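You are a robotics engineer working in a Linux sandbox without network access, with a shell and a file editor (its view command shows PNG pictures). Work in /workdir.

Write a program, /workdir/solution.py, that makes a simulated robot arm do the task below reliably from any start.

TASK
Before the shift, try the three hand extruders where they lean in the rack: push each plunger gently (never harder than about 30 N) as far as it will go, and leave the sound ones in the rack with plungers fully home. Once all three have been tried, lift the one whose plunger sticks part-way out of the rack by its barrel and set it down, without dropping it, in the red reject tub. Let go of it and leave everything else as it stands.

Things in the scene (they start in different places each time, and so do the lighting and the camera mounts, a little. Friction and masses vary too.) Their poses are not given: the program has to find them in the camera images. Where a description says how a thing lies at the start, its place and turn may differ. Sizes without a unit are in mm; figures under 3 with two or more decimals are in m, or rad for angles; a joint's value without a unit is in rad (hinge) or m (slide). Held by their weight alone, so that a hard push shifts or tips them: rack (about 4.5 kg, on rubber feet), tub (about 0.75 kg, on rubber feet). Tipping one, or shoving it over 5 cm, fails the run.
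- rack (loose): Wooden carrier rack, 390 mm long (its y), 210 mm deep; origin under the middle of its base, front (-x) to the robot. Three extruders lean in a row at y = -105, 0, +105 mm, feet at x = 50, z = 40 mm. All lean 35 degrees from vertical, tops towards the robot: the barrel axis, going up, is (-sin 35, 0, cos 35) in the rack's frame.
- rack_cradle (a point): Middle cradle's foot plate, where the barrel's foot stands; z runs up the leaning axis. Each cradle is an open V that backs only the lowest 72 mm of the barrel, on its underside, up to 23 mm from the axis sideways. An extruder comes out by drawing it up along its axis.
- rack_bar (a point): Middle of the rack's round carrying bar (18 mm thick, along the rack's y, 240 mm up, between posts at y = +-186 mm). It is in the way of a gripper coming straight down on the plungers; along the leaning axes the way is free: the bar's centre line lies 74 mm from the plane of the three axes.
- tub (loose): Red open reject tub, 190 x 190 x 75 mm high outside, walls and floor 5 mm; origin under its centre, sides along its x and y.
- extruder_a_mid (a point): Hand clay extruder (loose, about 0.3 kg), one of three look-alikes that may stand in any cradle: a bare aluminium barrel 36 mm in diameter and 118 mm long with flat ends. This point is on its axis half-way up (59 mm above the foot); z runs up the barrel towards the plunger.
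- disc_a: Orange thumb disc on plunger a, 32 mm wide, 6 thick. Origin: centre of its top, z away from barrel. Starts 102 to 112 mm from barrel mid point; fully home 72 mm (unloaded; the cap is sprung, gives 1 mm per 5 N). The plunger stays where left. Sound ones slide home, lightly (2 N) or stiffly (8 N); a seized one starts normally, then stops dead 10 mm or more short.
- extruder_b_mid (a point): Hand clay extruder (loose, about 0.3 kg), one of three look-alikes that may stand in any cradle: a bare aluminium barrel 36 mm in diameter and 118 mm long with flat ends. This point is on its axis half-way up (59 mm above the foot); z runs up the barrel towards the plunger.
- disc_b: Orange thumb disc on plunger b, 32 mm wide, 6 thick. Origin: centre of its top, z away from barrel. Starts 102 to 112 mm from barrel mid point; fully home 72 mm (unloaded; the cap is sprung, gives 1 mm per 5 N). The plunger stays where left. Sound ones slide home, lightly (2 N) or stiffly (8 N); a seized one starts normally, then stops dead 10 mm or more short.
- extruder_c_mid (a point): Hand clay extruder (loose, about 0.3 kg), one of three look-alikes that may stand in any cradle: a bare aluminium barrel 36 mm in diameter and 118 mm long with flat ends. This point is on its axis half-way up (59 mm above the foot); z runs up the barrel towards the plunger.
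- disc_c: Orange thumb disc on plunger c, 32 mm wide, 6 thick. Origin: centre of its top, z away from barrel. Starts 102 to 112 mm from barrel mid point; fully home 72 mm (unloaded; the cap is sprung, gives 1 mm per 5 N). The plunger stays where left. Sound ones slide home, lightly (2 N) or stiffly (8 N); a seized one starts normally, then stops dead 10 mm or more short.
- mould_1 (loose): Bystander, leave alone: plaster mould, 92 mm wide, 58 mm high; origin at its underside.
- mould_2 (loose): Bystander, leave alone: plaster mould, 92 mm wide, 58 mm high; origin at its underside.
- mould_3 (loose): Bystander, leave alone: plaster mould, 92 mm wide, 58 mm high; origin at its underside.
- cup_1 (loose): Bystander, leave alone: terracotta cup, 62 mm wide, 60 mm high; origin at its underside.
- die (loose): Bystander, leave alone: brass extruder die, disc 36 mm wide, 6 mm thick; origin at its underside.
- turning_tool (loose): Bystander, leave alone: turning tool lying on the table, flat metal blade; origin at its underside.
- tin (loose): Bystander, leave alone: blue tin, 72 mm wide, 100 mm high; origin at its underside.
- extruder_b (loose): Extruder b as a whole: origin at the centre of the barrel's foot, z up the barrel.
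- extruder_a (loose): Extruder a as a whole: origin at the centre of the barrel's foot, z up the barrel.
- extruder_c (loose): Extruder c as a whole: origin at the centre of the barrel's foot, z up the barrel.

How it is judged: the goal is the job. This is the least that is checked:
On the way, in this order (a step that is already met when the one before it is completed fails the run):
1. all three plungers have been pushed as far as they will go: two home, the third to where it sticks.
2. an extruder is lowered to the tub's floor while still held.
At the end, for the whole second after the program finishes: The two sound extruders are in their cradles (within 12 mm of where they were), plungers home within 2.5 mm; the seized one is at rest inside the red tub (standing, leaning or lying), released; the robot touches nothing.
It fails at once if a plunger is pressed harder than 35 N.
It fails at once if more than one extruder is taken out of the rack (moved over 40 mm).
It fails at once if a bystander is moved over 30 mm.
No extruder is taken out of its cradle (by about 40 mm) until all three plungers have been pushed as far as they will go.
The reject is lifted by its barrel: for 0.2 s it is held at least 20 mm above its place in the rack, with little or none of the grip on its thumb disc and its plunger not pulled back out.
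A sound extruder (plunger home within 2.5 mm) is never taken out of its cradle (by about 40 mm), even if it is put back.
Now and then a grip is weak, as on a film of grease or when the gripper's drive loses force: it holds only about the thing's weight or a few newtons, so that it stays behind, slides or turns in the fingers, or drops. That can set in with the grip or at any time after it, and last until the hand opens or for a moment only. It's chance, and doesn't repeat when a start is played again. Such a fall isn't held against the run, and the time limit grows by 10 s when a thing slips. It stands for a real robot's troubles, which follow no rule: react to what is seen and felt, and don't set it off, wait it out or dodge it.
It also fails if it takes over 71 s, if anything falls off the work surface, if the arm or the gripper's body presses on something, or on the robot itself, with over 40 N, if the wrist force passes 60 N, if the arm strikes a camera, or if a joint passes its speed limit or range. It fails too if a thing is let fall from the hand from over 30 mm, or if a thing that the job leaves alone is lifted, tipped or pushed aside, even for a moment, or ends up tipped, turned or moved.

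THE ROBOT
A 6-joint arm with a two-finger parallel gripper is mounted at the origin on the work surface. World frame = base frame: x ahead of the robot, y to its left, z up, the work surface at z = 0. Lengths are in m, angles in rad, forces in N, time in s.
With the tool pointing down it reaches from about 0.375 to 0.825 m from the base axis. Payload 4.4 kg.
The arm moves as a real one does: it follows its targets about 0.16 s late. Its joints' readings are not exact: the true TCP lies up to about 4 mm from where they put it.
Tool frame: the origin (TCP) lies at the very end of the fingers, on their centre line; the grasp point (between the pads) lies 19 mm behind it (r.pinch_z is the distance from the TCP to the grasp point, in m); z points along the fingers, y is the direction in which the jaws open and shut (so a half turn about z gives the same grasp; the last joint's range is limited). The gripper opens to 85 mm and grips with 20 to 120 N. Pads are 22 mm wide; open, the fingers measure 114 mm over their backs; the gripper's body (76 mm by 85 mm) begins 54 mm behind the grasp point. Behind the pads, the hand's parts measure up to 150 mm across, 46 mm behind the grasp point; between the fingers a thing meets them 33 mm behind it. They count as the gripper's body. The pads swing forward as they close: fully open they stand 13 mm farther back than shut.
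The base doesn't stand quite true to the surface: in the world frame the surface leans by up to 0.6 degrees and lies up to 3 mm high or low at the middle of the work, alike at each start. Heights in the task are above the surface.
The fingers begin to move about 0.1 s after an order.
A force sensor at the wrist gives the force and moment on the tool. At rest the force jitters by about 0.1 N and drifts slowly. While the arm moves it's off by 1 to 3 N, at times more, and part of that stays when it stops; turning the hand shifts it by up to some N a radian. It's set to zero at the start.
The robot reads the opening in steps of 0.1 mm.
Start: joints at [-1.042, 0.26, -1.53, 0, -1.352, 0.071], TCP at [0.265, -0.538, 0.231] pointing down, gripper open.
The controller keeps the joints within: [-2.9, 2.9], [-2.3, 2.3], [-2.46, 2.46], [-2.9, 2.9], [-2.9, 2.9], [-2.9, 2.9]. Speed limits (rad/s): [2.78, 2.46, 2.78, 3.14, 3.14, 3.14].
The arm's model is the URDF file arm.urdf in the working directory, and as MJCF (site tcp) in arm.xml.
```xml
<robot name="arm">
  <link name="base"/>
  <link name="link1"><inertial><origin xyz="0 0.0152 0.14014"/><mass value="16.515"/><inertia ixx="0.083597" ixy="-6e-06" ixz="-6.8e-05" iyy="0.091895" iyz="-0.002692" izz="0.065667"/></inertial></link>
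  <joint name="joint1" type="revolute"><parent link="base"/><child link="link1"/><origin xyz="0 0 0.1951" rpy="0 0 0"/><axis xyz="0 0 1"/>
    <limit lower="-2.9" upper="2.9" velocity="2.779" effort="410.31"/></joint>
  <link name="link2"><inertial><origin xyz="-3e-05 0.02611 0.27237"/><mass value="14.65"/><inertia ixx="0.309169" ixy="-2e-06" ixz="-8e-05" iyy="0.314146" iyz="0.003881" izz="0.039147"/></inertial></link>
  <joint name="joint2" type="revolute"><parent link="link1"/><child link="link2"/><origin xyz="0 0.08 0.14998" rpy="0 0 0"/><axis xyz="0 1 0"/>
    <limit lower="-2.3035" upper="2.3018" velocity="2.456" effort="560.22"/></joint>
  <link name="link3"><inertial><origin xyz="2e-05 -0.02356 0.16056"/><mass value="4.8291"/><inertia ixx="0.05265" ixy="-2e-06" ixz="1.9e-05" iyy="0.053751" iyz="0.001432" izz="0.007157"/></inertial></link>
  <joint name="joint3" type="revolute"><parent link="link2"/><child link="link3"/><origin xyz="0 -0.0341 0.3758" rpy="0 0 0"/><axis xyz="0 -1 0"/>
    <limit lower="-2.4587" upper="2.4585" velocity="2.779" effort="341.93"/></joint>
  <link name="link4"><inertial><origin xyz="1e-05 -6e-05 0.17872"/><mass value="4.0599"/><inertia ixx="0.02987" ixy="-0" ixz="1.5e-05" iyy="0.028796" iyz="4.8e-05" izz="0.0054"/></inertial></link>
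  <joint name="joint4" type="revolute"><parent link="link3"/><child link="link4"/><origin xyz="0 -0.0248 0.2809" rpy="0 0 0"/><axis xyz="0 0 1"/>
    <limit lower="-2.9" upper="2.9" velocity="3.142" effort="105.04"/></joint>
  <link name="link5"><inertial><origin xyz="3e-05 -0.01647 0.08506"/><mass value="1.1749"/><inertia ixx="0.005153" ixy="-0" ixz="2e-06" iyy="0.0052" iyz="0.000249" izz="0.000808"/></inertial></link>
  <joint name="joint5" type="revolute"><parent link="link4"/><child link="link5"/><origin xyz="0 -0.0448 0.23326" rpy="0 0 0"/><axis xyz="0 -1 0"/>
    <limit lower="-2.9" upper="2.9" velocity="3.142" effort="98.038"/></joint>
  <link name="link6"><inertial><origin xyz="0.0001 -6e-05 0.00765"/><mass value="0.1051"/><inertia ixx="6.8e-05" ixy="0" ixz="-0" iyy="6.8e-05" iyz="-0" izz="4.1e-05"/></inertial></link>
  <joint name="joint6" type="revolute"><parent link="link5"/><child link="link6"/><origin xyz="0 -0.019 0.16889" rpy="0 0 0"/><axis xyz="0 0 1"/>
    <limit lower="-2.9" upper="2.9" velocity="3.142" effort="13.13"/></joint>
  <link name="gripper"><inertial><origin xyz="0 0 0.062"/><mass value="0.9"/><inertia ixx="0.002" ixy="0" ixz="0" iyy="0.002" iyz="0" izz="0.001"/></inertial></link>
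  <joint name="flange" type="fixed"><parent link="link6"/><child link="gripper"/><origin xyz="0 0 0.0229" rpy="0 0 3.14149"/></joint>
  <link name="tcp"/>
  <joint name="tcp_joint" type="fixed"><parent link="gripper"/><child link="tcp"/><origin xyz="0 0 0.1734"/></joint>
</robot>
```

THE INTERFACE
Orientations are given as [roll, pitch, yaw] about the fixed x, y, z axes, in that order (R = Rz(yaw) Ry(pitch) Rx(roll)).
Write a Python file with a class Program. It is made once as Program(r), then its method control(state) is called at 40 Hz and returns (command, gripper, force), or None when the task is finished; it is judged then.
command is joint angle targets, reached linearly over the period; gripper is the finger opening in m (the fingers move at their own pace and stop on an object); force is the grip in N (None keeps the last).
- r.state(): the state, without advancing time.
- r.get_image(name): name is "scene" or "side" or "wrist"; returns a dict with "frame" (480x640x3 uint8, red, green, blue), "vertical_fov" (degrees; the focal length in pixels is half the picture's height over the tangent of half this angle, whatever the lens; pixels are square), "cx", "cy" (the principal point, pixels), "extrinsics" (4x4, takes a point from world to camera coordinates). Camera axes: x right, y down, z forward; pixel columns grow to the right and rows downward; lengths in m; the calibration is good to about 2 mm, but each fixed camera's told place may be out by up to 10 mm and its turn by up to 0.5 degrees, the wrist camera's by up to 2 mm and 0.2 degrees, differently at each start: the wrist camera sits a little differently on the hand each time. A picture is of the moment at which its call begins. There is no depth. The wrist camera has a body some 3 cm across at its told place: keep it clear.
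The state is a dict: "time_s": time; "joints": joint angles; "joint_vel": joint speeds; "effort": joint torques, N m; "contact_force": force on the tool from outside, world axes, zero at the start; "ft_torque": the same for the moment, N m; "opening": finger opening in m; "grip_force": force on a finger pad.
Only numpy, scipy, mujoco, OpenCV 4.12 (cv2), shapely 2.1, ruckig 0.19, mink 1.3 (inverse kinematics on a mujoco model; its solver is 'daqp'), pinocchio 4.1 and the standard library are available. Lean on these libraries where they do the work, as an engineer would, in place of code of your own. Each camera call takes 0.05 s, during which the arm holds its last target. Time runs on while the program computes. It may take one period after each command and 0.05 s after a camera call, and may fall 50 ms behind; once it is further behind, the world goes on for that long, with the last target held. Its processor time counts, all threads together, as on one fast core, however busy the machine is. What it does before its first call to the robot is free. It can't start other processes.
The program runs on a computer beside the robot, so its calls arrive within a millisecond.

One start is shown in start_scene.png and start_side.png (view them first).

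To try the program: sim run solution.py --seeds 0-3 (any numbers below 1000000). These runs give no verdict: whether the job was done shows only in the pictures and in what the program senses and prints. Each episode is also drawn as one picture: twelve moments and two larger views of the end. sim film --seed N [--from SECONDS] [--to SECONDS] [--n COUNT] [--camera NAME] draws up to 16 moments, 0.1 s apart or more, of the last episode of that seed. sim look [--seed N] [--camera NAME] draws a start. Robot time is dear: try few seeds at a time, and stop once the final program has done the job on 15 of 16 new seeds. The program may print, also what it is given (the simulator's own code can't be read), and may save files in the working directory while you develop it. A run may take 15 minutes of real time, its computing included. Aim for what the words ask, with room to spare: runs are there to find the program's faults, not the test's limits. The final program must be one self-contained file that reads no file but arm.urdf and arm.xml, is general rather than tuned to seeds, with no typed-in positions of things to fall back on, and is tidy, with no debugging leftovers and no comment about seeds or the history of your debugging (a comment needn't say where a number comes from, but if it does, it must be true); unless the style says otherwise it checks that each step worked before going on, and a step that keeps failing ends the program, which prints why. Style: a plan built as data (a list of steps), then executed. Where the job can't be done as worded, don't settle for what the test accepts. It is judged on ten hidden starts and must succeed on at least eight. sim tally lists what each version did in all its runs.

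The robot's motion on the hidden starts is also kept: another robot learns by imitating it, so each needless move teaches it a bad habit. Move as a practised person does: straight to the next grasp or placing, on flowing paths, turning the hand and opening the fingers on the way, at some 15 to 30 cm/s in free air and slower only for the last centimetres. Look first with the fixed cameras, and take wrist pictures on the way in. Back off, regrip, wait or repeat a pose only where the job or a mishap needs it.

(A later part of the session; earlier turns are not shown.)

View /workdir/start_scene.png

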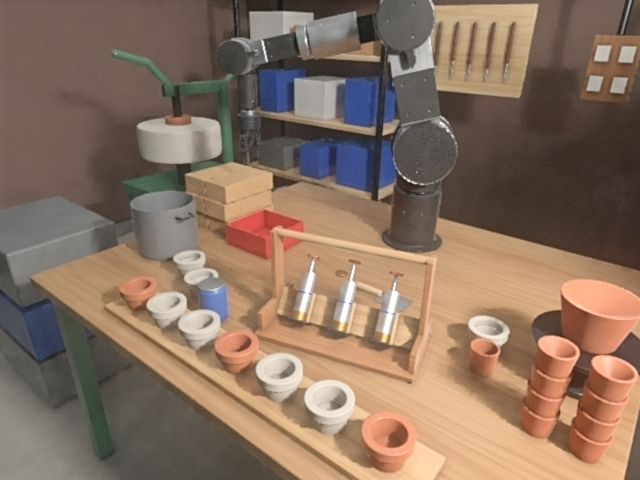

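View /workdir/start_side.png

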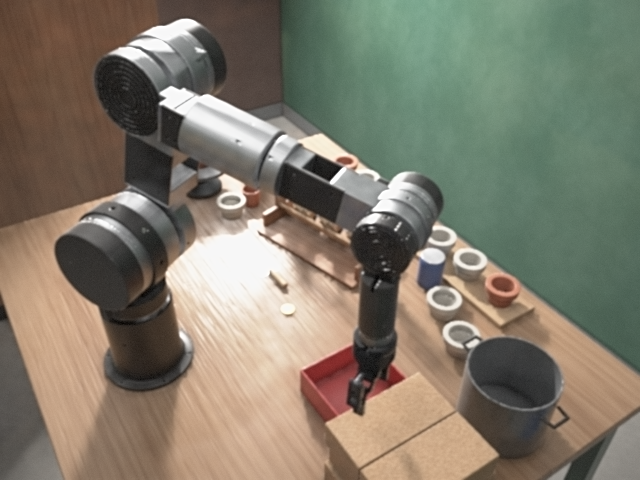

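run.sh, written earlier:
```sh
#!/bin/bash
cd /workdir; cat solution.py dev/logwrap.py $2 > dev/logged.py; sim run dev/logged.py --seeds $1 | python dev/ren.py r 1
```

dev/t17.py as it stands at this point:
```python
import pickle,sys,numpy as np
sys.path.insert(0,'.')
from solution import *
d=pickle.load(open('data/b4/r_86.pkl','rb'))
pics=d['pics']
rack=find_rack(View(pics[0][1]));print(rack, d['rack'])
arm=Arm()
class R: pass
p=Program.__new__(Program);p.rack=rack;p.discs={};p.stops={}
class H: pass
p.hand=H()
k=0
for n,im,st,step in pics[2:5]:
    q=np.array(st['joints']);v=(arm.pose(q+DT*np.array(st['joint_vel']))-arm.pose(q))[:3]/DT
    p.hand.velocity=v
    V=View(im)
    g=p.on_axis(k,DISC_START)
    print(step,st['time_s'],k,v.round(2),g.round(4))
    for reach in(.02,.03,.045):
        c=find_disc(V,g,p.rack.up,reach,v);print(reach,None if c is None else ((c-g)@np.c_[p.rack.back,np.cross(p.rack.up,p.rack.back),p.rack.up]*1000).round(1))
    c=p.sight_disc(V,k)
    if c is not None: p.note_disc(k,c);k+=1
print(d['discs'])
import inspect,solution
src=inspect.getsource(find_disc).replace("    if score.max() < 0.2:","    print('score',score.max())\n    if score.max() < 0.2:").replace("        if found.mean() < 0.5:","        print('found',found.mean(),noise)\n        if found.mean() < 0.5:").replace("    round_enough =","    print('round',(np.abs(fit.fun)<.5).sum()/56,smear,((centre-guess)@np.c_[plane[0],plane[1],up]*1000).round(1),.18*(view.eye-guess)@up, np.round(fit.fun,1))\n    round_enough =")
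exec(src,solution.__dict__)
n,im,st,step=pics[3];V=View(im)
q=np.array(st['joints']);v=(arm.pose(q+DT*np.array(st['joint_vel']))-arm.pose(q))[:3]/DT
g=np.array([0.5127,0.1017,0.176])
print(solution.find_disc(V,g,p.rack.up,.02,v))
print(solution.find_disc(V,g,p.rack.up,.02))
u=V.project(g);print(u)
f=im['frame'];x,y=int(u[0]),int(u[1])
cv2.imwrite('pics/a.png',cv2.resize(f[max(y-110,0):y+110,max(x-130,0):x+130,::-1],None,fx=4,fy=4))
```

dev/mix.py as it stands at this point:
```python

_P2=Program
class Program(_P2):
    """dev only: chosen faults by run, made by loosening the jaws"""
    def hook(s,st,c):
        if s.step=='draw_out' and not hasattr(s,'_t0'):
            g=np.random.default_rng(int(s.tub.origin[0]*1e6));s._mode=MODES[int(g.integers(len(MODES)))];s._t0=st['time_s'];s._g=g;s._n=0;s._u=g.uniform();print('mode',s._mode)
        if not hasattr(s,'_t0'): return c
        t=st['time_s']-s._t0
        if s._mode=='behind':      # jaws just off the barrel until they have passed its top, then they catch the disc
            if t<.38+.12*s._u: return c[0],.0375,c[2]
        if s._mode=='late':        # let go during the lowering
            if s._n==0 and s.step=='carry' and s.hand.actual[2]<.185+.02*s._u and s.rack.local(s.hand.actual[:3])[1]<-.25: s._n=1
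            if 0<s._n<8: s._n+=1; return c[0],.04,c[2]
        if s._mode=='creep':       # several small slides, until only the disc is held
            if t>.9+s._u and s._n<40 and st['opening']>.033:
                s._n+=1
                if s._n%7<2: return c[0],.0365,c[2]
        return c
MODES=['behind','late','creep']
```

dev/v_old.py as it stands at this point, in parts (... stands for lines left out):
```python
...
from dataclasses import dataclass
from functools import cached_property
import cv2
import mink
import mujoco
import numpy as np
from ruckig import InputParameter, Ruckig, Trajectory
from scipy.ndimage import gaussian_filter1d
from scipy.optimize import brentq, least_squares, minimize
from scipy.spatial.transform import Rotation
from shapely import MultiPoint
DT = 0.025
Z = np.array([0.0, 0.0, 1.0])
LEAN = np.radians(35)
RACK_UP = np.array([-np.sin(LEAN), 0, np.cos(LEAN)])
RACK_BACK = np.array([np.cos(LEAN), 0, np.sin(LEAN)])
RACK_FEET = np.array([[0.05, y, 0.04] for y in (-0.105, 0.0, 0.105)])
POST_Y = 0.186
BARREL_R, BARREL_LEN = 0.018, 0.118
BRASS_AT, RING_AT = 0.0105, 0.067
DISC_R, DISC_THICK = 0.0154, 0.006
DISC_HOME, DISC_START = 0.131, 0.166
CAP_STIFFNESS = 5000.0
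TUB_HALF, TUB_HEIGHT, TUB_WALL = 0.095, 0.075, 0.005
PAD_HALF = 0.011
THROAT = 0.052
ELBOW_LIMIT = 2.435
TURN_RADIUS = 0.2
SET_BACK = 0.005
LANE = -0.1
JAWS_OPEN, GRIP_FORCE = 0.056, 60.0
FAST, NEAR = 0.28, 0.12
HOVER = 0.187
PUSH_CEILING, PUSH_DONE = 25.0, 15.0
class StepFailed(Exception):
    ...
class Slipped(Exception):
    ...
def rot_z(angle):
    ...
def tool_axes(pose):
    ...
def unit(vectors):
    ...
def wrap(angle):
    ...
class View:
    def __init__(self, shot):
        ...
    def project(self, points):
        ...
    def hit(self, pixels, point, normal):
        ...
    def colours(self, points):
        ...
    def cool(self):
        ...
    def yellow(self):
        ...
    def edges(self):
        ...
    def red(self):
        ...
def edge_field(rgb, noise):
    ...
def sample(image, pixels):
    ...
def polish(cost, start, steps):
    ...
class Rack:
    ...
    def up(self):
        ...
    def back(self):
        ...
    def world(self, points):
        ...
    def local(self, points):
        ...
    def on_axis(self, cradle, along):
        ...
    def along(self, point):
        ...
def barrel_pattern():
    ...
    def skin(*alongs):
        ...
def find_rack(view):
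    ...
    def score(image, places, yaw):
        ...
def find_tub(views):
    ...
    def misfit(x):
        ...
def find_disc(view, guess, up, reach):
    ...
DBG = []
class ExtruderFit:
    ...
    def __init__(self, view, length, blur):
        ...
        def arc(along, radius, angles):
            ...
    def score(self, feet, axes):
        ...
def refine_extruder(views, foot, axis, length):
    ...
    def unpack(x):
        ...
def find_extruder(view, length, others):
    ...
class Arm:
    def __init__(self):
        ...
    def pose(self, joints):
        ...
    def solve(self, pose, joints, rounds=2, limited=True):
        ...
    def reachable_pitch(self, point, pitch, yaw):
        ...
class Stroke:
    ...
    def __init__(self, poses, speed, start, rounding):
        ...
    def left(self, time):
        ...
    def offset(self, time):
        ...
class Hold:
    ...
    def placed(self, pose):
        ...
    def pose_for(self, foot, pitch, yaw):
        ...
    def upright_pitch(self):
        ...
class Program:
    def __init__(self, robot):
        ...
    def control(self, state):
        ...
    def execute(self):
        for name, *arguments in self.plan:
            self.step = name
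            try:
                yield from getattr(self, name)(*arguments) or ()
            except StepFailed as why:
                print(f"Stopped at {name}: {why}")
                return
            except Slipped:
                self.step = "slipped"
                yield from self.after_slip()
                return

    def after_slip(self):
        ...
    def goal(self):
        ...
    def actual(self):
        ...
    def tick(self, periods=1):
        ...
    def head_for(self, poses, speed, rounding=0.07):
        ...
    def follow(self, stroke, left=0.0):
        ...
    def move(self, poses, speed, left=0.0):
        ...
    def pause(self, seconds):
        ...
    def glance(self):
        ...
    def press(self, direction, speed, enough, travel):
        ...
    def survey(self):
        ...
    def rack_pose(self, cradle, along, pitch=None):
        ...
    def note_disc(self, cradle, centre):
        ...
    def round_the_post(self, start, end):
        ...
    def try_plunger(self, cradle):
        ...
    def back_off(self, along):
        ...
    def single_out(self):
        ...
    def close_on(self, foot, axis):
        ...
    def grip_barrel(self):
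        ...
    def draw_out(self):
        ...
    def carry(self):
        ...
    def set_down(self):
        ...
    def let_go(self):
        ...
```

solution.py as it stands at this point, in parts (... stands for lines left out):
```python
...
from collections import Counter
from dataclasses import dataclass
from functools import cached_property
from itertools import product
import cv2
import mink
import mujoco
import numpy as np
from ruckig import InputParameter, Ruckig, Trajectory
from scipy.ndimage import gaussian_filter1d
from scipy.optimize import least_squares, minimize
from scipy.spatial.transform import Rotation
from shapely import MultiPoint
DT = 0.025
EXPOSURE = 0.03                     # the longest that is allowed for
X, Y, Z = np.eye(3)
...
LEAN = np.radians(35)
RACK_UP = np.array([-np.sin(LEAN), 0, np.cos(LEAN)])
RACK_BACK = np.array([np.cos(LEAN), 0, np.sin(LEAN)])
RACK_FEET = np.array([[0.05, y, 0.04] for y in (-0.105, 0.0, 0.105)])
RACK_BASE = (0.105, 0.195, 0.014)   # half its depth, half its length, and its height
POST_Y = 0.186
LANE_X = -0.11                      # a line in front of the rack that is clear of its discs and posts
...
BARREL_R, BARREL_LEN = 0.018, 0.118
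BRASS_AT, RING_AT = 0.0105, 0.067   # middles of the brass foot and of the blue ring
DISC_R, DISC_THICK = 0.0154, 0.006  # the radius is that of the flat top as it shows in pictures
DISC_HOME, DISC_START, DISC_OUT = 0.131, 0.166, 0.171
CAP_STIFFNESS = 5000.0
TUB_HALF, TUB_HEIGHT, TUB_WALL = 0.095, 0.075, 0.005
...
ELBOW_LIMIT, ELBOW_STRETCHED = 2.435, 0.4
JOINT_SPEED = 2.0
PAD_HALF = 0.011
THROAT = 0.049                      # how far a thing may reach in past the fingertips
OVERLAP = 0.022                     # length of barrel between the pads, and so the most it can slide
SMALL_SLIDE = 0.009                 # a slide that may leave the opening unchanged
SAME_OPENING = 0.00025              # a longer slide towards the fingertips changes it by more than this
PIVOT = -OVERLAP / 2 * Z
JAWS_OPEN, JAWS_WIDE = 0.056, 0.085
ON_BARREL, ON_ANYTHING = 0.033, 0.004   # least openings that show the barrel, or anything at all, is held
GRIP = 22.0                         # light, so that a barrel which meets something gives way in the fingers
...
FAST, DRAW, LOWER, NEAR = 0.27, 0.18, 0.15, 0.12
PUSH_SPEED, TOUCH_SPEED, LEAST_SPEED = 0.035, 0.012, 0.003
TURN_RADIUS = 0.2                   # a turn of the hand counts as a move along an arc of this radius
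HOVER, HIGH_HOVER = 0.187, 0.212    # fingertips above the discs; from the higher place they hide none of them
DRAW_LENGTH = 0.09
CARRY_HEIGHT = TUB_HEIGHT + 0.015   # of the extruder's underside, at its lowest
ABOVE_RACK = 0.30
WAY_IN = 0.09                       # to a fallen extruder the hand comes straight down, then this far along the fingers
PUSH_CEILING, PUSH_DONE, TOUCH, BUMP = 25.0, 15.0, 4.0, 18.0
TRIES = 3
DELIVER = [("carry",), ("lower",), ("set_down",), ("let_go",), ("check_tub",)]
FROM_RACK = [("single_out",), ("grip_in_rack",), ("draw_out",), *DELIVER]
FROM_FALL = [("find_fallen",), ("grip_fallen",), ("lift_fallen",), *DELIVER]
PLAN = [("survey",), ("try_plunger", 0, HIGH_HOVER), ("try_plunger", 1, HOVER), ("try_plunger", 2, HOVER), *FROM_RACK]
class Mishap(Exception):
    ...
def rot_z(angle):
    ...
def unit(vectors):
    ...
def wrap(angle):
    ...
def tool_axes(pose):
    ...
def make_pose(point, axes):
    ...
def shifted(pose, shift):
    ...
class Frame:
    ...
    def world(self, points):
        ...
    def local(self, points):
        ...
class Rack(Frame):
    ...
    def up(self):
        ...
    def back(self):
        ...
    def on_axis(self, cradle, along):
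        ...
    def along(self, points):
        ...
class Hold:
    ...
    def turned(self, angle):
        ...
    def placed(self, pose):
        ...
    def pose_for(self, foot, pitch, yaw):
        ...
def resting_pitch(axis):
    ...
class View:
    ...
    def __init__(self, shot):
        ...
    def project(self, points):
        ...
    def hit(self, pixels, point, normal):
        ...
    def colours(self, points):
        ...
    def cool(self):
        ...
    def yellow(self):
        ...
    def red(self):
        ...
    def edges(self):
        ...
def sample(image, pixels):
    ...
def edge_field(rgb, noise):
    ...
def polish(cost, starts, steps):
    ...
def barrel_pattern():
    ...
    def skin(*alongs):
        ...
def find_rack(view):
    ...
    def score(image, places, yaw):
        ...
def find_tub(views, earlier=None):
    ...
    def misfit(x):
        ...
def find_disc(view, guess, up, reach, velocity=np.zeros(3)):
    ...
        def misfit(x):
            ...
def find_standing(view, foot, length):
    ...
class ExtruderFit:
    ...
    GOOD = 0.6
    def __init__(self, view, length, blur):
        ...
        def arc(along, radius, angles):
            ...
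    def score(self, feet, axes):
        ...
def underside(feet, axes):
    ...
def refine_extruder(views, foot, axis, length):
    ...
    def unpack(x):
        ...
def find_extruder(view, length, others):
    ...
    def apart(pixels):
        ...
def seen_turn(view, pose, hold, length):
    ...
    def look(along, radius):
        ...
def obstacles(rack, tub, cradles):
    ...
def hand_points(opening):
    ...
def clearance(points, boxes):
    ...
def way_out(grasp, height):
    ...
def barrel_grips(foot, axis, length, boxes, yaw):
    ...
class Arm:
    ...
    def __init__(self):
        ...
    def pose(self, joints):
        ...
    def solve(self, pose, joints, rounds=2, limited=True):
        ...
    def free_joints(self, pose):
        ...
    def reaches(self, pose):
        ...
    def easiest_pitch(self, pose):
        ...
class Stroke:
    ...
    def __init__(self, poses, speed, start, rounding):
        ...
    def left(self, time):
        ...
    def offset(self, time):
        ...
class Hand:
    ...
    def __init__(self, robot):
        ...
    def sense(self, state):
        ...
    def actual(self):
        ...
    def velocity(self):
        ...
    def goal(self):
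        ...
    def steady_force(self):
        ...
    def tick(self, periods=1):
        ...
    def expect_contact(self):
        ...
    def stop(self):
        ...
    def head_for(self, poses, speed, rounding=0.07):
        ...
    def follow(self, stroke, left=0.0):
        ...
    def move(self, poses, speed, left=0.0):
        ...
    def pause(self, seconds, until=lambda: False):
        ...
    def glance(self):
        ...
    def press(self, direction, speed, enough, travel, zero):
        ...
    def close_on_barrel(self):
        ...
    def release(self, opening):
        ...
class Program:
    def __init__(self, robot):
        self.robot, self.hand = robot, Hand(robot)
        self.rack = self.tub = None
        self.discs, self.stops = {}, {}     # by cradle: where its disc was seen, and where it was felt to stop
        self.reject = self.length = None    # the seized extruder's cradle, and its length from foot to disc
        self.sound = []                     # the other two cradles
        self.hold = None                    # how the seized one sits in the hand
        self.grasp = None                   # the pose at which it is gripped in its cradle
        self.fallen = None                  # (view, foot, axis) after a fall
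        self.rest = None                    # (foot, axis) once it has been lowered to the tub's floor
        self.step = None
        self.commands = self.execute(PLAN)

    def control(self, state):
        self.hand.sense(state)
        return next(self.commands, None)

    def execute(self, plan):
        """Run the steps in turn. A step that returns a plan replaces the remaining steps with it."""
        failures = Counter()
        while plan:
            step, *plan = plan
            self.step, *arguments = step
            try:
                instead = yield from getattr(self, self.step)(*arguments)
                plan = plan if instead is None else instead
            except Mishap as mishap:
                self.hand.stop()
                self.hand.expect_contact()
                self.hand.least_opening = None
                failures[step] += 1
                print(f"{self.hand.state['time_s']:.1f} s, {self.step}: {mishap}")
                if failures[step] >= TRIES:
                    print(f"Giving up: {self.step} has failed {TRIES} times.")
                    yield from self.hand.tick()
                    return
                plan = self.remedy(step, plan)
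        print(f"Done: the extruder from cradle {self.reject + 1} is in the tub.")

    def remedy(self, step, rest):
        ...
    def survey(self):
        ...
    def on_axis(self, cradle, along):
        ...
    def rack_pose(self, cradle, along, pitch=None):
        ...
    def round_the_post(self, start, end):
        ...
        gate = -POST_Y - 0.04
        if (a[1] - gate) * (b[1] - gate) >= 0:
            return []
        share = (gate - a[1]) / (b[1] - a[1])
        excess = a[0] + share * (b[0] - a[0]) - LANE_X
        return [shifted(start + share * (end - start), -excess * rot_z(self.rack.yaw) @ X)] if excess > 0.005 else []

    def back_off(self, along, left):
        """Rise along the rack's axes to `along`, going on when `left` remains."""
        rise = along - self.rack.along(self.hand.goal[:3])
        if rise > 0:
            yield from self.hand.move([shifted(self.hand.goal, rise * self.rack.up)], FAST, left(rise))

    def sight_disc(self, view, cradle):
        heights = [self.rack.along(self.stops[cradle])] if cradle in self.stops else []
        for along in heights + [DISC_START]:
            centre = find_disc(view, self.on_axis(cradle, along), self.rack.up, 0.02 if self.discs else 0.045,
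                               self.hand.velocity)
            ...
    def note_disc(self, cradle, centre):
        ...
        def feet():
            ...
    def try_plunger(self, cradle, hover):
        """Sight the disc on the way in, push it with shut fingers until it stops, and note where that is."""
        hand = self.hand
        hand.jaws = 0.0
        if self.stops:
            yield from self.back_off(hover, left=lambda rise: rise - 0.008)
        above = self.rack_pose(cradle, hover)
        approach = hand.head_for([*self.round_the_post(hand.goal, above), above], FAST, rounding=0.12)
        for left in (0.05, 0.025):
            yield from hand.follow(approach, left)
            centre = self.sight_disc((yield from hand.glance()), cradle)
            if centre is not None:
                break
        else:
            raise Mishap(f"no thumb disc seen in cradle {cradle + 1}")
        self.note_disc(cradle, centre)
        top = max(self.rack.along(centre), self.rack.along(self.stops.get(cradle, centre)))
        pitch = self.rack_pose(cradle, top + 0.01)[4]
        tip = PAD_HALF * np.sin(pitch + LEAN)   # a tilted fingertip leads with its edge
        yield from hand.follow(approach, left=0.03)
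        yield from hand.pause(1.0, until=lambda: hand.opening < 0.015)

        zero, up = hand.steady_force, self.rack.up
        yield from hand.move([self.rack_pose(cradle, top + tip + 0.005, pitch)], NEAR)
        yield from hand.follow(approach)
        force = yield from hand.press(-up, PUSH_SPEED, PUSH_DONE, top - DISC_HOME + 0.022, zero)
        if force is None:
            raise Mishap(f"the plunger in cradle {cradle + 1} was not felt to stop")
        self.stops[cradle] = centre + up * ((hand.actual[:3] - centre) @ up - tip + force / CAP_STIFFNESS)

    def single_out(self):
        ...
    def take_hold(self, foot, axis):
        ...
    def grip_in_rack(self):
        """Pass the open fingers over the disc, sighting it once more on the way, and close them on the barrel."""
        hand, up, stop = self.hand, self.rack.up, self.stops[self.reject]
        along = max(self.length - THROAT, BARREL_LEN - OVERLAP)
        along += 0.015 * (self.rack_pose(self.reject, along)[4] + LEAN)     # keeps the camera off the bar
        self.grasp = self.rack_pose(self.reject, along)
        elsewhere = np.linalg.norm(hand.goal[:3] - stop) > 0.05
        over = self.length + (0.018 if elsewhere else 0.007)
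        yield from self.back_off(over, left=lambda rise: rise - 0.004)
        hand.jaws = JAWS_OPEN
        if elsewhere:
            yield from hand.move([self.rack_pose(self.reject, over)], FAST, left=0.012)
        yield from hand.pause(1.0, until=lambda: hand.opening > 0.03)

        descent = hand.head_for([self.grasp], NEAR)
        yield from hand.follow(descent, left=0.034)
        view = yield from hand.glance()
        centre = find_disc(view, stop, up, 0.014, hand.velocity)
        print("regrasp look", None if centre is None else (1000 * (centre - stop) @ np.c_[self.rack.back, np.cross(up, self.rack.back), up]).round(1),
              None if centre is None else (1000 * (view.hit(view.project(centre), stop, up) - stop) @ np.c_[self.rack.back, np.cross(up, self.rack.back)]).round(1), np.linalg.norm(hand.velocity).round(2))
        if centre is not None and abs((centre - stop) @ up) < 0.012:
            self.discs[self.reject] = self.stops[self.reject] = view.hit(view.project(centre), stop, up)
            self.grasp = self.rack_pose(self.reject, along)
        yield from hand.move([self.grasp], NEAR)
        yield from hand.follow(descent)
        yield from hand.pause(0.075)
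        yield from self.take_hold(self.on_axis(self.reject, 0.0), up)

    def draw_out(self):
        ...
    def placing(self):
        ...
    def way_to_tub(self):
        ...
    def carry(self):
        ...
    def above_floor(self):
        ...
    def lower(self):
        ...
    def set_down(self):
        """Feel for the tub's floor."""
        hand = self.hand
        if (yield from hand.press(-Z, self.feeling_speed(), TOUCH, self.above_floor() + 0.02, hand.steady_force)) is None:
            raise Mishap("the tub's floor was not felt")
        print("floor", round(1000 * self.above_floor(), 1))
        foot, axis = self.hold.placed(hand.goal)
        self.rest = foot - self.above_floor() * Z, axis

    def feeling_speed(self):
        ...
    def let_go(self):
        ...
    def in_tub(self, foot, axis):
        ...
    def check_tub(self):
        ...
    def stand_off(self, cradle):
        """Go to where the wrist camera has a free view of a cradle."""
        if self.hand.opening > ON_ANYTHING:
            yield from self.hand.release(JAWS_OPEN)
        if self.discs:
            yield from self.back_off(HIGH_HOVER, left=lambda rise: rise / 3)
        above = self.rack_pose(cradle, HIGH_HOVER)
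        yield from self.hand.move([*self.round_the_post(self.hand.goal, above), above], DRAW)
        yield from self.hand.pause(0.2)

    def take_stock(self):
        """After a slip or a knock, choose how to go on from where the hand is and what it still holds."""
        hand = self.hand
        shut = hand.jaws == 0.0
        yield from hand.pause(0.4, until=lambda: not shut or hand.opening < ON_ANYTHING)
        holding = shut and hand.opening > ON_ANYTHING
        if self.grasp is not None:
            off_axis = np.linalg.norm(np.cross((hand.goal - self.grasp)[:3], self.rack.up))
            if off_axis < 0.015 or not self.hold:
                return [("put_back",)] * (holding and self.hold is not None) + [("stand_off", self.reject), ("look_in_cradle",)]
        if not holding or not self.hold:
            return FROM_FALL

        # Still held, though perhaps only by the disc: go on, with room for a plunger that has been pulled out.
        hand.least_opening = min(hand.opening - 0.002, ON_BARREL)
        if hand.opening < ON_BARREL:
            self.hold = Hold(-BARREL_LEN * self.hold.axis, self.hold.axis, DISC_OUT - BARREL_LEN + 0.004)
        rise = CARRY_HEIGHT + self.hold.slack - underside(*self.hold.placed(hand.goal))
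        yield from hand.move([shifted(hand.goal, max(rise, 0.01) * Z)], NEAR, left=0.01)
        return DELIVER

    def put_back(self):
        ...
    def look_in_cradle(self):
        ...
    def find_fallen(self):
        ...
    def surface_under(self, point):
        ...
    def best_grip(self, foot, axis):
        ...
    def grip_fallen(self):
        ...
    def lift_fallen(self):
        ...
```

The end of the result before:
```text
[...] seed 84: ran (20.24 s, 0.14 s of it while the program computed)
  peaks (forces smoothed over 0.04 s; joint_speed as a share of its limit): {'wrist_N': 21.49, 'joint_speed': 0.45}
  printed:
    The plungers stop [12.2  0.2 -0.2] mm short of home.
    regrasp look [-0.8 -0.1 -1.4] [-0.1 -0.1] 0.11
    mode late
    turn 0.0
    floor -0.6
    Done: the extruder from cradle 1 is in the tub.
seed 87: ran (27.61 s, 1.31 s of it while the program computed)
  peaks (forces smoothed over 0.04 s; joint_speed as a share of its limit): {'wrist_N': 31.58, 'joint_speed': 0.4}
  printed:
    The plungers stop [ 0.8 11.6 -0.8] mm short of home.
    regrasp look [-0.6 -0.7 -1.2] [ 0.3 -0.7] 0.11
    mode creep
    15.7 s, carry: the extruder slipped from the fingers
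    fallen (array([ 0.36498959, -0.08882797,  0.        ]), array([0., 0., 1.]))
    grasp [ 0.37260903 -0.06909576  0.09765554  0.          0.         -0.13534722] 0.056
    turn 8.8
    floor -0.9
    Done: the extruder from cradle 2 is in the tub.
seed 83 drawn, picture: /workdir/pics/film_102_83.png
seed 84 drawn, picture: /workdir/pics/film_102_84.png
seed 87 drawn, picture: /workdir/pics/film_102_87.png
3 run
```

```bash
cd /workdir && sed -i "s/s.step=='carry' and s.hand.actual/s.step=='lower' and s.hand.actual/" dev/mix.py && dev/run.sh 83,84 dev/mix.py; python - <<'E'
import pickle,cv2,numpy as np
d=pickle.load(open('data/r_87.pkl','rb'))
p=[x for x in d['pics'] if x[0]=='wrist'][-4:]
print([(x[3],x[2]['time_s']) for x in p])
cv2.imwrite('pics/a.png',np.vstack([np.hstack([x[1]['frame'] for x in p[i:i+2]]) for i in(0,2)])[:,:,::-1])
E
```

View /workdir/pics/a.png

```text
seed 83: ran (28.06 s, 1.56 s of it while the program computed)
  peaks (forces smoothed over 0.04 s; joint_speed as a share of its limit): {'wrist_N': 22.5, 'joint_speed': 0.41}
  printed:
    The plungers stop [-0.1  0.1 11.3] mm short of home.
    regrasp look [-1.4  1.1  1.4] [-2.   1.1] 0.08
    mode late
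    turn 0.7
    The grip is giving; feeling for the tub's floor from here.
    17.5 s, lower: the extruder slipped from the fingers
    fallen (array([ 0.57914775, -0.26311505,  0.        ]), array([0., 0., 1.]))
    grasp [ 0.57458799 -0.2585166   0.10633722  0.          0.         -0.42761551] 0.056
    floor -0.9
    Done: the extruder from cradle 3 is in the tub.
seed 84: ran (27.67 s, 1.3 s of it while the program computed)
  peaks (forces smoothed over 0.04 s; joint_speed as a share of its limit): {'wrist_N': 23.94, 'joint_speed': 0.45}
  printed:
    The plungers stop [12.1  0.2 -0.2] mm short of home.
    regrasp look [-0.8 -0.1 -1.4] [-0.2 -0.1] 0.11
    mode late
    turn 0.0
    The grip is giving; feeling for the tub's floor from here.
    16.6 s, lower: the extruder slipped from the fingers
    fallen (array([ 0.48168469, -0.26672654,  0.        ]), array([0., 0., 1.]))
    grasp [ 0.48167398 -0.26633699  0.10428993  0.          0.         -0.51490876] 0.056
    floor -0.6
    Done: the extruder from cradle 1 is in the tub.
seed 83 drawn, picture: /workdir/pics/film_104_83.png
seed 84 drawn, picture: /workdir/pics/film_104_84.png
2 run
[('find_fallen', 17.425), ('grip_fallen', 19.4917), ('carry', 23.0083), ('check_tub', 26.2583)]
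```

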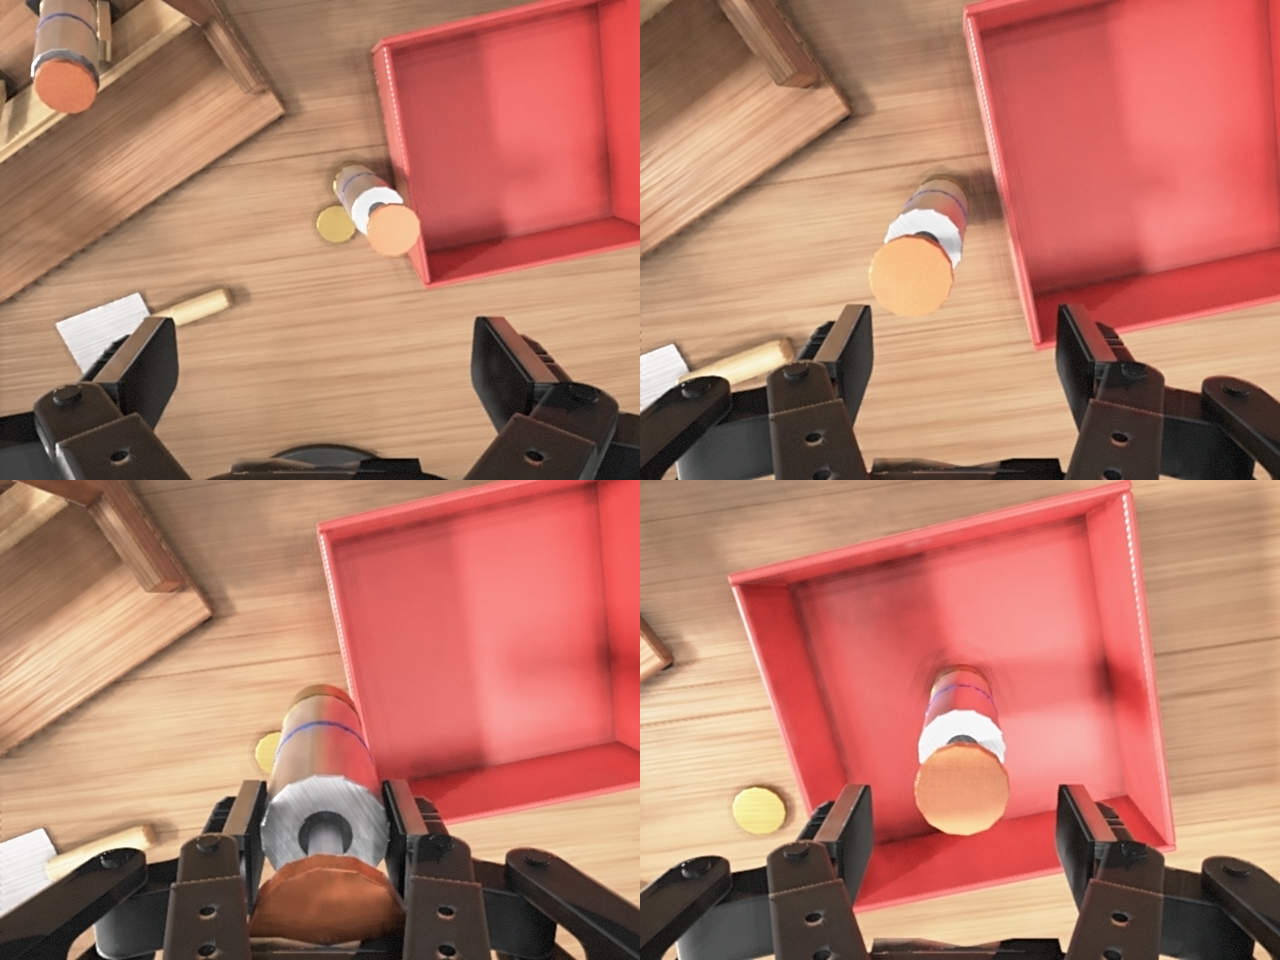

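```bash
cd /workdir && cp solution.py dev/sol_debug.py && python - <<'E'
import re
s=open('solution.py').read()
def rep(a,b):
    global s
    assert s.count(a)==1,(s.count(a),a)
    s=s.replace(a,b)
s,n=re.subn(r' *print\("regrasp look".*\n.*\n','',s);assert n==1
for k in ('turn %','floor"','fallen"','two views','grasp"'):
    s,n=re.subn(r' *print\("'+k+r'.*\n','',s);assert n==1,k
rep('''        if (yield from hand.press(-Z, self.feeling_speed(), TOUCH, self.above_floor() + 0.02, hand.steady_force)) is None:
''','''        force = yield from hand.press(-Z, self.feeling_speed(), TOUCH, self.above_floor() + 0.02, hand.steady_force)
        if force is None:
''')
rep('''                return [("put_back",)] * (holding and self.hold is not None) + [("stand_off", self.reject), ("look_in_cradle",)]
''','''                look = [("stand_off", self.reject), ("look_in_cradle",)]
                return [("put_back",), *look] if holding and self.hold else look
''')
rep('''    def back_off(self, along, left):
        """Rise along the rack's axes to `along`, going on when `left` remains."""
        rise = along - self.rack.along(self.hand.goal[:3])
        if rise > 0:
            yield from self.hand.move([shifted(self.hand.goal, rise * self.rack.up)], FAST, left(rise))
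''','''    def back_off(self, along, head_start):
        """Rise along the rack's axes to `along`; the next move may join in after the first `head_start` of that."""
        rise = along - self.rack.along(self.hand.goal[:3])
        if rise > 0:
            yield from self.hand.move([shifted(self.hand.goal, rise * self.rack.up)], FAST, left=rise - head_start)
''')
rep("self.back_off(hover, left=lambda rise: rise - 0.008)","self.back_off(hover, head_start=0.008)")
rep("self.back_off(over, left=lambda rise: rise - 0.004)","self.back_off(over, head_start=0.004)")
rep("self.back_off(HIGH_HOVER, left=lambda rise: rise / 3)","self.back_off(HIGH_HOVER, head_start=0.07)")
rep("        self.step = None\n        self.commands","        self.commands")
rep("            self.step, *arguments = step","            name, *arguments = step")
rep("getattr(self, self.step)","getattr(self, name)")
rep("s, {self.step}: {mishap}","s, {name}: {mishap}")
rep("Giving up: {self.step} has","Giving up: {name} has")
open('solution.py','w').write(s)
E
awk 'length>120{print FILENAME": "FNR": "length}' solution.py; grep -n "print(" solution.py; python -m pyflakes solution.py 2>&1 | head; python - <<'E'
import re
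s=open('/workdir/solution.py').read()
for n in set(re.findall(r'\b[A-Z][A-Z_]{2,}\b',s))|set(re.findall(r'def (\w+)',s)):
    if len(re.findall(r'\b'+n+r'\b',s))<2: print('once',n)
E
sed -n '/^# -* the job/,$p' solution.py
```

```text
819:                print(f"{self.hand.state['time_s']:.1f} s, {name}: {mishap}")
821:                    print(f"Giving up: {name} has failed {TRIES} times.")
825:        print(f"Done: the extruder from cradle {self.reject + 1} is in the tub.")
942:        print(f"The plungers stop {np.round((heights - (low + middle) / 2) * 1000, 1)} mm short of home.")
1022:                print(f"The extruder has turned {np.degrees(turn):.0f} degrees in the fingers; setting it upright.")
1038:                print("The grip is giving; feeling for the tub's floor from here.")
once control
once INTER_LINEAR
once BORDER_REPLICATE
once MORPH_OPEN
once MORPH_TOPHAT
# ---------------------------------------------------------------- the job

class Program:
    def __init__(self, robot):
        self.robot, self.hand = robot, Hand(robot)
        self.rack = self.tub = None
        self.discs, self.stops = {}, {}     # by cradle: where its disc was seen, and where it was felt to stop
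        self.reject = self.length = None    # the seized extruder's cradle, and its length from foot to disc
        self.sound = []                     # the other two cradles
        self.hold = None                    # how the seized one sits in the hand
        self.grasp = None                   # the pose at which it is gripped in its cradle
        self.fallen = None                  # (view, foot, axis) after a fall
        self.rest = None                    # (foot, axis) once it has been lowered to the tub's floor
        self.commands = self.execute(PLAN)

    def control(self, state):
        self.hand.sense(state)
        return next(self.commands, None)

    def execute(self, plan):
        """Run the steps in turn. A step that returns a plan replaces the remaining steps with it."""
        failures = Counter()
        while plan:
            step, *plan = plan
            name, *arguments = step
            try:
                instead = yield from getattr(self, name)(*arguments)
                plan = plan if instead is None else instead
            except Mishap as mishap:
                self.hand.stop()
                self.hand.expect_contact()
                self.hand.least_opening = None
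                failures[step] += 1
                print(f"{self.hand.state['time_s']:.1f} s, {name}: {mishap}")
                if failures[step] >= TRIES:
                    print(f"Giving up: {name} has failed {TRIES} times.")
                    yield from self.hand.tick()
                    return
                plan = self.remedy(step, plan)
        print(f"Done: the extruder from cradle {self.reject + 1} is in the tub.")

    def remedy(self, step, rest):
        """The plan to go on with after `step` has failed."""
        name = step[0]
        if name in ("survey", "stand_off", "find_fallen"):
            return [step, *rest]
        if name == "try_plunger":
            return [("stand_off", step[1]), (name, step[1], HIGH_HOVER), *rest]
        if name == "single_out":
            again = [[("stand_off", cradle), ("try_plunger", cradle, HIGH_HOVER)] for cradle in (2, 1, 0)]
            return [*sum(again, []), step, *rest]
        return [("take_stock",)]

    # ------------------------------------------------------------ trying the plungers

    def survey(self):
        """Find the rack and the tub with the fixed cameras."""
        yield from self.hand.tick()
        scene, side = (View(self.robot.get_image(name)) for name in ("scene", "side"))
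        self.rack, self.tub = find_rack(scene), find_tub([scene, side])
        if self.tub is None:
            raise Mishap("the red tub is not to be seen")

    def on_axis(self, cradle, along):
        """A point on an extruder's axis, as exactly as that is known."""
        point = self.discs.get(cradle, self.rack.on_axis(cradle, along))
        return point + (along - self.rack.along(point)) * self.rack.up

    def rack_pose(self, cradle, along, pitch=None):
        """The fingertips on an extruder's axis, pointing down it as nearly as the elbow allows.

        A hand that has to stand steeper comes nearer the bar, and is set off a little to the other side.
        """
        pose = np.r_[self.on_axis(cradle, along), 0.0, -LEAN, self.rack.yaw]
        pose[4] = self.hand.arm.easiest_pitch(shifted(pose, -0.004 * self.rack.back)) if pitch is None else pitch
        return shifted(pose, -min(0.005, 0.03 * (pose[4] + LEAN)) * self.rack.back)

    def round_the_post(self, start, end):
        """The via pose, if one is needed, that keeps a move between two poses in front of the rack's near post."""
        a, b = self.rack.local(start[:3]), self.rack.local(end[:3])
        gate = -POST_Y - 0.04
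        if (a[1] - gate) * (b[1] - gate) >= 0:
            return []
        share = (gate - a[1]) / (b[1] - a[1])
        excess = a[0] + share * (b[0] - a[0]) - LANE_X
        return [shifted(start + share * (end - start), -excess * rot_z(self.rack.yaw) @ X)] if excess > 0.005 else []

    def back_off(self, along, head_start):
        """Rise along the rack's axes to `along`; the next move may join in after the first `head_start` of that."""
        rise = along - self.rack.along(self.hand.goal[:3])
        if rise > 0:
            yield from self.hand.move([shifted(self.hand.goal, rise * self.rack.up)], FAST, left=rise - head_start)

    def sight_disc(self, view, cradle):
        heights = [self.rack.along(self.stops[cradle])] if cradle in self.stops else []
        for along in heights + [DISC_START]:
            centre = find_disc(view, self.on_axis(cradle, along), self.rack.up, 0.02 if self.discs else 0.045,
                               self.hand.velocity)
            if centre is not None:
                return centre
        return None

    def note_disc(self, cradle, centre):
        """Correct the rack's place from the discs seen so far, and its turn once all three have been."""
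        self.discs[cradle] = centre
        cradles = sorted(self.discs)
        centres = np.array([self.discs[k] for k in cradles])

        def feet():
            return centres - np.outer(centres[:, 2] - RACK_FEET[0, 2], self.rack.up / RACK_UP[2])

        if len(cradles) == 3:
            row = feet()[-1] - feet()[0]
            self.rack.yaw = (self.rack.yaw + np.arctan2(-row[0], row[1])) / 2
        self.rack.origin = self.rack.origin + (feet() - self.rack.world(RACK_FEET[cradles])).mean(0)

    def try_plunger(self, cradle, hover):
        """Sight the disc on the way in, push it with shut fingers until it stops, and note where that is."""
        hand = self.hand
        hand.jaws = 0.0
        if self.stops:
            yield from self.back_off(hover, head_start=0.008)
        above = self.rack_pose(cradle, hover)
        approach = hand.head_for([*self.round_the_post(hand.goal, above), above], FAST, rounding=0.12)
        for left in (0.05, 0.025):
            yield from hand.follow(approach, left)
            centre = self.sight_disc((yield from hand.glance()), cradle)
            if centre is not None:
                break
        else:
            raise Mishap(f"no thumb disc seen in cradle {cradle + 1}")
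        self.note_disc(cradle, centre)
        top = max(self.rack.along(centre), self.rack.along(self.stops.get(cradle, centre)))
        pitch = self.rack_pose(cradle, top + 0.01)[4]
        tip = PAD_HALF * np.sin(pitch + LEAN)   # a tilted fingertip leads with its edge
        yield from hand.follow(approach, left=0.03)
        yield from hand.pause(1.0, until=lambda: hand.opening < 0.015)

        zero, up = hand.steady_force, self.rack.up
        yield from hand.move([self.rack_pose(cradle, top + tip + 0.005, pitch)], NEAR)
        yield from hand.follow(approach)
        force = yield from hand.press(-up, PUSH_SPEED, PUSH_DONE, top - DISC_HOME + 0.022, zero)
        if force is None:
            raise Mishap(f"the plunger in cradle {cradle + 1} was not felt to stop")
        self.stops[cradle] = centre + up * ((hand.actual[:3] - centre) @ up - tip + force / CAP_STIFFNESS)

    def single_out(self):
        """Two plungers must have gone home alike, and the third have stopped clearly short of them."""
        yield from self.hand.tick()
        heights = self.rack.along(np.array([self.stops[k] for k in range(3)]))
        low, middle, high = np.sort(heights)
        if middle - low > 0.005 or high - middle < 0.0055 or abs(low - DISC_HOME) > 0.014:
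            raise Mishap(f"the plungers stop at {np.round(heights * 1000)} mm: not two home and one short")
        self.rack.origin = self.rack.origin + ((low + middle) / 2 - DISC_HOME) * self.rack.up
        *self.sound, self.reject = heights.argsort().tolist()
        self.length = self.rack.along(self.stops[self.reject])
        print(f"The plungers stop {np.round((heights - (low + middle) / 2) * 1000, 1)} mm short of home.")

    # ------------------------------------------------------------ taking the reject to the tub

    def take_hold(self, foot, axis):
        yield from self.hand.close_on_barrel()
        pose = self.hand.goal
        axes = tool_axes(pose)
        held = unit(axis @ axes * (1 - Y))
        self.hold = Hold((foot - pose[:3]) @ axes * (1 - Y), held, OVERLAP if resting_pitch(held)[1] else SMALL_SLIDE)

    def grip_in_rack(self):
        """Pass the open fingers over the disc, sighting it once more on the way, and close them on the barrel."""
        hand, up, stop = self.hand, self.rack.up, self.stops[self.reject]
        along = max(self.length - THROAT, BARREL_LEN - OVERLAP)
        along += 0.015 * (self.rack_pose(self.reject, along)[4] + LEAN)     # keeps the camera off the bar
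        self.grasp = self.rack_pose(self.reject, along)
        elsewhere = np.linalg.norm(hand.goal[:3] - stop) > 0.05
        over = self.length + (0.018 if elsewhere else 0.007)
        yield from self.back_off(over, head_start=0.004)
        hand.jaws = JAWS_OPEN
        if elsewhere:
            yield from hand.move([self.rack_pose(self.reject, over)], FAST, left=0.012)
        yield from hand.pause(1.0, until=lambda: hand.opening > 0.03)

        descent = hand.head_for([self.grasp], NEAR)
        yield from hand.follow(descent, left=0.034)
        view = yield from hand.glance()
        centre = find_disc(view, stop, up, 0.014, hand.velocity)
        if centre is not None and abs((centre - stop) @ up) < 0.012:
            self.discs[self.reject] = self.stops[self.reject] = view.hit(view.project(centre), stop, up)
            self.grasp = self.rack_pose(self.reject, along)
        yield from hand.move([self.grasp], NEAR)
        yield from hand.follow(descent)
        yield from hand.pause(0.075)
        yield from self.take_hold(self.on_axis(self.reject, 0.0), up)

    def draw_out(self):
        """Draw the extruder up its axis until its foot is past the cradle, easing it off the cradle's sides."""
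        drawn = shifted(self.grasp, DRAW_LENGTH * self.rack.up + 0.003 * self.rack.back)
        pose = self.hold.pose_for(self.hold.placed(drawn)[0], self.hand.arm.easiest_pitch(drawn), drawn[5])
        yield from self.hand.move([pose], DRAW, left=0.02)

    def placing(self):
        """The pose at which the extruder rests in the middle of the tub: standing, or lying along a diagonal."""
        pitch, stands = resting_pitch(self.hold.axis)
        yaw, bearing = self.hand.goal[5], np.arctan2(self.tub.origin[1], self.tub.origin[0])
        floor = self.tub.origin + (self.rack.origin[2] + TUB_WALL) * Z
        yaws = yaw + np.arange(8) * np.pi / 4 if stands else self.tub.yaw + (np.arange(4) + 0.5) * np.pi / 2
        for heading in sorted(bearing + wrap(yaws - bearing), key=lambda heading: abs(heading - yaw)):
            axis = self.hold.placed(np.r_[0, 0, 0, 0, pitch, heading])[1]
            foot = floor if stands else floor + BARREL_R * Z - axis * (self.length + DISC_OUT) / 4
            pose = self.hold.pose_for(foot, pitch, heading)
            if self.hand.arm.reaches(pose):
                return pose
        raise Mishap("the tub is out of reach with this grip")

    def way_to_tub(self):
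        """Poses out in front of the rack and over the tub's wall to its middle."""
        here, place = self.hand.goal, self.placing()
        height = CARRY_HEIGHT + self.hold.slack
        over = shifted(place, (height - TUB_WALL) * Z)
        _, y, _ = self.rack.local(here[:3])
        out = []
        if not resting_pitch(self.hold.axis)[1]:
            over[2] = max(over[2], here[2])
        elif self.grasp is not None and y > -POST_Y:
            lane = self.rack.world(np.array([LANE_X, y - 0.05, height]))
            out = [self.hold.pose_for(lane, *place[4:])]
        return [*out, *self.round_the_post([here, *out][-1], over), over]

    def carry(self):
        """Swing the extruder over to the tub, looking on the way whether it has turned in the fingers."""
        hand = self.hand
        swing = hand.head_for(self.way_to_tub(), FAST)
        yield from hand.follow(swing, left=0.08)
        if resting_pitch(self.hold.axis)[1] and hand.opening > ON_BARREL:
            view = yield from hand.glance()
            turn = seen_turn(view, hand.actual, self.hold, self.length)
            if abs(turn) > np.radians(10):
                print(f"The extruder has turned {np.degrees(turn):.0f} degrees in the fingers; setting it upright.")
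                self.hold = self.hold.turned(turn)
                yield from hand.move(self.way_to_tub()[-1:], DRAW)
        yield from hand.follow(swing, left=0.04)

    def above_floor(self):
        return underside(*self.hold.placed(self.hand.goal)) - self.rack.origin[2] - TUB_WALL

    def lower(self):
        """Go down briskly to near the tub's floor, but only for as long as the grip stays firm and unchanged."""
        hand = self.hand
        over, opening = hand.goal, hand.opening
        slack = self.hold.slack if abs(opening - hand.gripped_at) > SAME_OPENING else SMALL_SLIDE
        descent = hand.head_for([shifted(over, min(slack + 0.002 - self.above_floor(), 0.0) * Z)], LOWER)
        while descent in hand.strokes:
            if abs(hand.opening - opening) > SAME_OPENING or hand.state["grip_force"] < 0.7 * GRIP:
                print("The grip is giving; feeling for the tub's floor from here.")
                hand.stop()
                yield from hand.move([shifted(over, (hand.goal[2] - over[2]) * Z)], NEAR)
                yield from hand.pause(0.2)
            yield from hand.tick()

    def set_down(self):
        """Feel for the tub's floor."""
        hand = self.hand
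        force = yield from hand.press(-Z, self.feeling_speed(), TOUCH, self.above_floor() + 0.02, hand.steady_force)
        if force is None:
            raise Mishap("the tub's floor was not felt")
        foot, axis = self.hold.placed(hand.goal)
        self.rest = foot - self.above_floor() * Z, axis

    def feeling_speed(self):
        """Held by the sprung disc the extruder meets things softly, held across the barrel hardest."""
        if self.hand.opening < ON_BARREL:
            return PUSH_SPEED
        return TOUCH_SPEED if resting_pitch(self.hold.axis)[1] else 0.6 * TOUCH_SPEED

    def let_go(self):
        """Open the fingers and rise clear of the disc."""
        hand = self.hand
        yield from hand.release(JAWS_OPEN)
        clear = hand.goal
        clear[2] = max(clear[2] + 0.04, self.length + 0.03)
        yield from hand.move([clear], DRAW)

    def in_tub(self, foot, axis):
        ends = self.tub.local(np.array([foot, foot + self.length * axis]))
        return np.abs(ends[:, :2]).max() < TUB_HALF + 0.005 and underside(foot, axis) < 0.02

    def check_tub(self):
        """The extruder must be seen where it was set down."""
        yield from self.hand.pause(0.1)
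        view = yield from self.hand.glance()
        foot, axis = self.rest
        if axis[2] > 0.5:
            seen = find_standing(view, foot, self.length) is not None
        else:
            seen = refine_extruder([view], foot, axis, self.length)[0] > ExtruderFit.GOOD
        if not seen:
            raise Mishap("the extruder is not seen where it was set down")

    # ------------------------------------------------------------ putting things right

    def stand_off(self, cradle):
        """Go to where the wrist camera has a free view of a cradle."""
        if self.hand.opening > ON_ANYTHING:
            yield from self.hand.release(JAWS_OPEN)
        if self.discs:
            yield from self.back_off(HIGH_HOVER, head_start=0.07)
        above = self.rack_pose(cradle, HIGH_HOVER)
        yield from self.hand.move([*self.round_the_post(self.hand.goal, above), above], DRAW)
        yield from self.hand.pause(0.2)

    def take_stock(self):
        """After a slip or a knock, choose how to go on from where the hand is and what it still holds."""
        hand = self.hand
        shut = hand.jaws == 0.0
        yield from hand.pause(0.4, until=lambda: not shut or hand.opening < ON_ANYTHING)
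        holding = shut and hand.opening > ON_ANYTHING
        if self.grasp is not None:
            off_axis = np.linalg.norm(np.cross((hand.goal - self.grasp)[:3], self.rack.up))
            if off_axis < 0.015 or not self.hold:
                look = [("stand_off", self.reject), ("look_in_cradle",)]
                return [("put_back",), *look] if holding and self.hold else look
        if not holding or not self.hold:
            return FROM_FALL

        # Still held, though perhaps only by the disc: go on, with room for a plunger that has been pulled out.
        hand.least_opening = min(hand.opening - 0.002, ON_BARREL)
        if hand.opening < ON_BARREL:
            self.hold = Hold(-BARREL_LEN * self.hold.axis, self.hold.axis, DISC_OUT - BARREL_LEN + 0.004)
        rise = CARRY_HEIGHT + self.hold.slack - underside(*self.hold.placed(hand.goal))
        yield from hand.move([shifted(hand.goal, max(rise, 0.01) * Z)], NEAR, left=0.01)
        return DELIVER

    def put_back(self):
        """Lower what is still held back into its cradle and open the fingers."""
        hand, up, grasp = self.hand, self.rack.up, self.grasp
        rise = (hand.goal[:3] - grasp[:3]) @ up
        yield from hand.move([shifted(grasp, rise * up)], NEAR)
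        yield from hand.press(-up, self.feeling_speed(), PUSH_DONE, rise, hand.steady_force)
        yield from hand.release(JAWS_OPEN)

    def look_in_cradle(self):
        """If the reject is still in its cradle, try its plunger again, as the fingers may have pulled it."""
        self.hold = None
        centre = self.sight_disc((yield from self.hand.glance()), self.reject)
        if centre is None or np.linalg.norm(np.cross(centre - self.stops[self.reject], self.rack.up)) > 0.008:
            return FROM_FALL
        return [("try_plunger", self.reject, HIGH_HOVER), *FROM_RACK]

    def find_fallen(self):
        """Look from above: where it fell, then over the tub and along the front of the rack."""
        hand = self.hand
        self.hold = self.grasp = None
        here = hand.goal
        low = here[2] < self.length + 0.03
        hand.jaws = JAWS_OPEN if low else JAWS_WIDE
        if low:
            yield from hand.move([shifted(here, -0.08 * tool_axes(here)[:, 2])], NEAR, left=0.02)
            hand.jaws = JAWS_WIDE
        sound = np.array([self.rack.on_axis(k, along) for k in self.sound for along in (RING_AT, DISC_HOME)])
        front = [self.rack.world(np.array([x, y, 0])) for x, y in ((-0.13, -0.2), (-0.13, 0.1), (0.1, 0.0))]
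        for spot in [hand.goal[:3], self.tub.origin, *front]:
            yield from hand.move([np.r_[spot[:2], ABOVE_RACK, 0, 0, np.arctan2(spot[1], spot[0])]], FAST)
            yield from hand.pause(0.4)
            view = yield from hand.glance()
            found = find_extruder(view, self.length, sound)
            if found is None:
                continue
            self.fallen = view, *found
            if view.red.mean() > 0.05:
                self.tub = find_tub([view], self.tub) or self.tub
            return [] if self.rest and self.in_tub(*found) else None
        raise Mishap("the fallen extruder is not to be seen")

    def surface_under(self, point):
        """The point below on the tub's floor, the rack's base or the work surface."""
        over_tub = (np.abs(self.tub.local(point)[:2]) < TUB_HALF).all()
        over_rack = (np.abs(self.rack.local(point)[:2]) < RACK_BASE[:2]).all()
        return np.r_[point[:2], self.rack.origin[2] + TUB_WALL * over_tub + RACK_BASE[2] * over_rack]

    def best_grip(self, foot, axis):
        boxes = obstacles(self.rack, self.tub, self.sound)
        for pose, opening in barrel_grips(foot, axis, self.length, boxes, self.hand.goal[5])[:150]:
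            if self.hand.arm.reaches(pose) and self.hand.arm.reaches(way_out(pose, ABOVE_RACK)[-1]):
                return pose, opening
        raise Mishap("there is no room to grip the fallen extruder")

    def grip_fallen(self):
        """Come in along the fingers, fix the extruder's pose with a second picture, and grip its barrel."""
        hand = self.hand
        first, foot, axis = self.fallen
        grasp, _ = self.best_grip(foot, axis)
        hand.jaws = JAWS_OPEN
        yield from hand.move(way_out(grasp, ABOVE_RACK)[::-1], FAST)
        yield from hand.pause(0.25)
        second = yield from hand.glance()
        disc = find_standing(second, foot, self.length) if axis[2] > 0.99 else None
        if disc is not None:
            foot, axis = self.surface_under(disc), Z
        else:
            score, foot, axis = refine_extruder([first, second], foot, axis, self.length)
            if score < ExtruderFit.GOOD - 0.1:
                raise Mishap("the fallen extruder is not where it was first seen")
        grasp, hand.jaws = self.best_grip(foot, axis)
        back = -tool_axes(grasp)[:, 2]
        yield from hand.move([shifted(grasp, 0.08 * back), shifted(grasp, 0.03 * back)], NEAR, left=0.005)
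        yield from hand.move([grasp], 0.04)
        yield from hand.pause(0.1)
        yield from self.take_hold(foot, axis)

    def lift_fallen(self):
        """Lift it out the way the hand came in. One that fell flat or upright into the tub is only set down anew."""
        hand = self.hand
        grasp = hand.goal
        foot, axis = self.hold.placed(grasp)
        if self.in_tub(foot, axis) and not 0.15 < abs(axis[2]) < 0.98:
            yield from hand.move([shifted(grasp, 0.025 * Z)], NEAR)
            return DELIVER[1:]
        by_rack = self.rack.local(grasp[:3])[1] > -POST_Y - self.length and not resting_pitch(self.hold.axis)[1]
        rise = (ABOVE_RACK if by_rack else CARRY_HEIGHT + self.hold.slack) - underside(foot, axis)
        yield from hand.move(way_out(grasp, grasp[2] + rise), DRAW, left=0.03)
```

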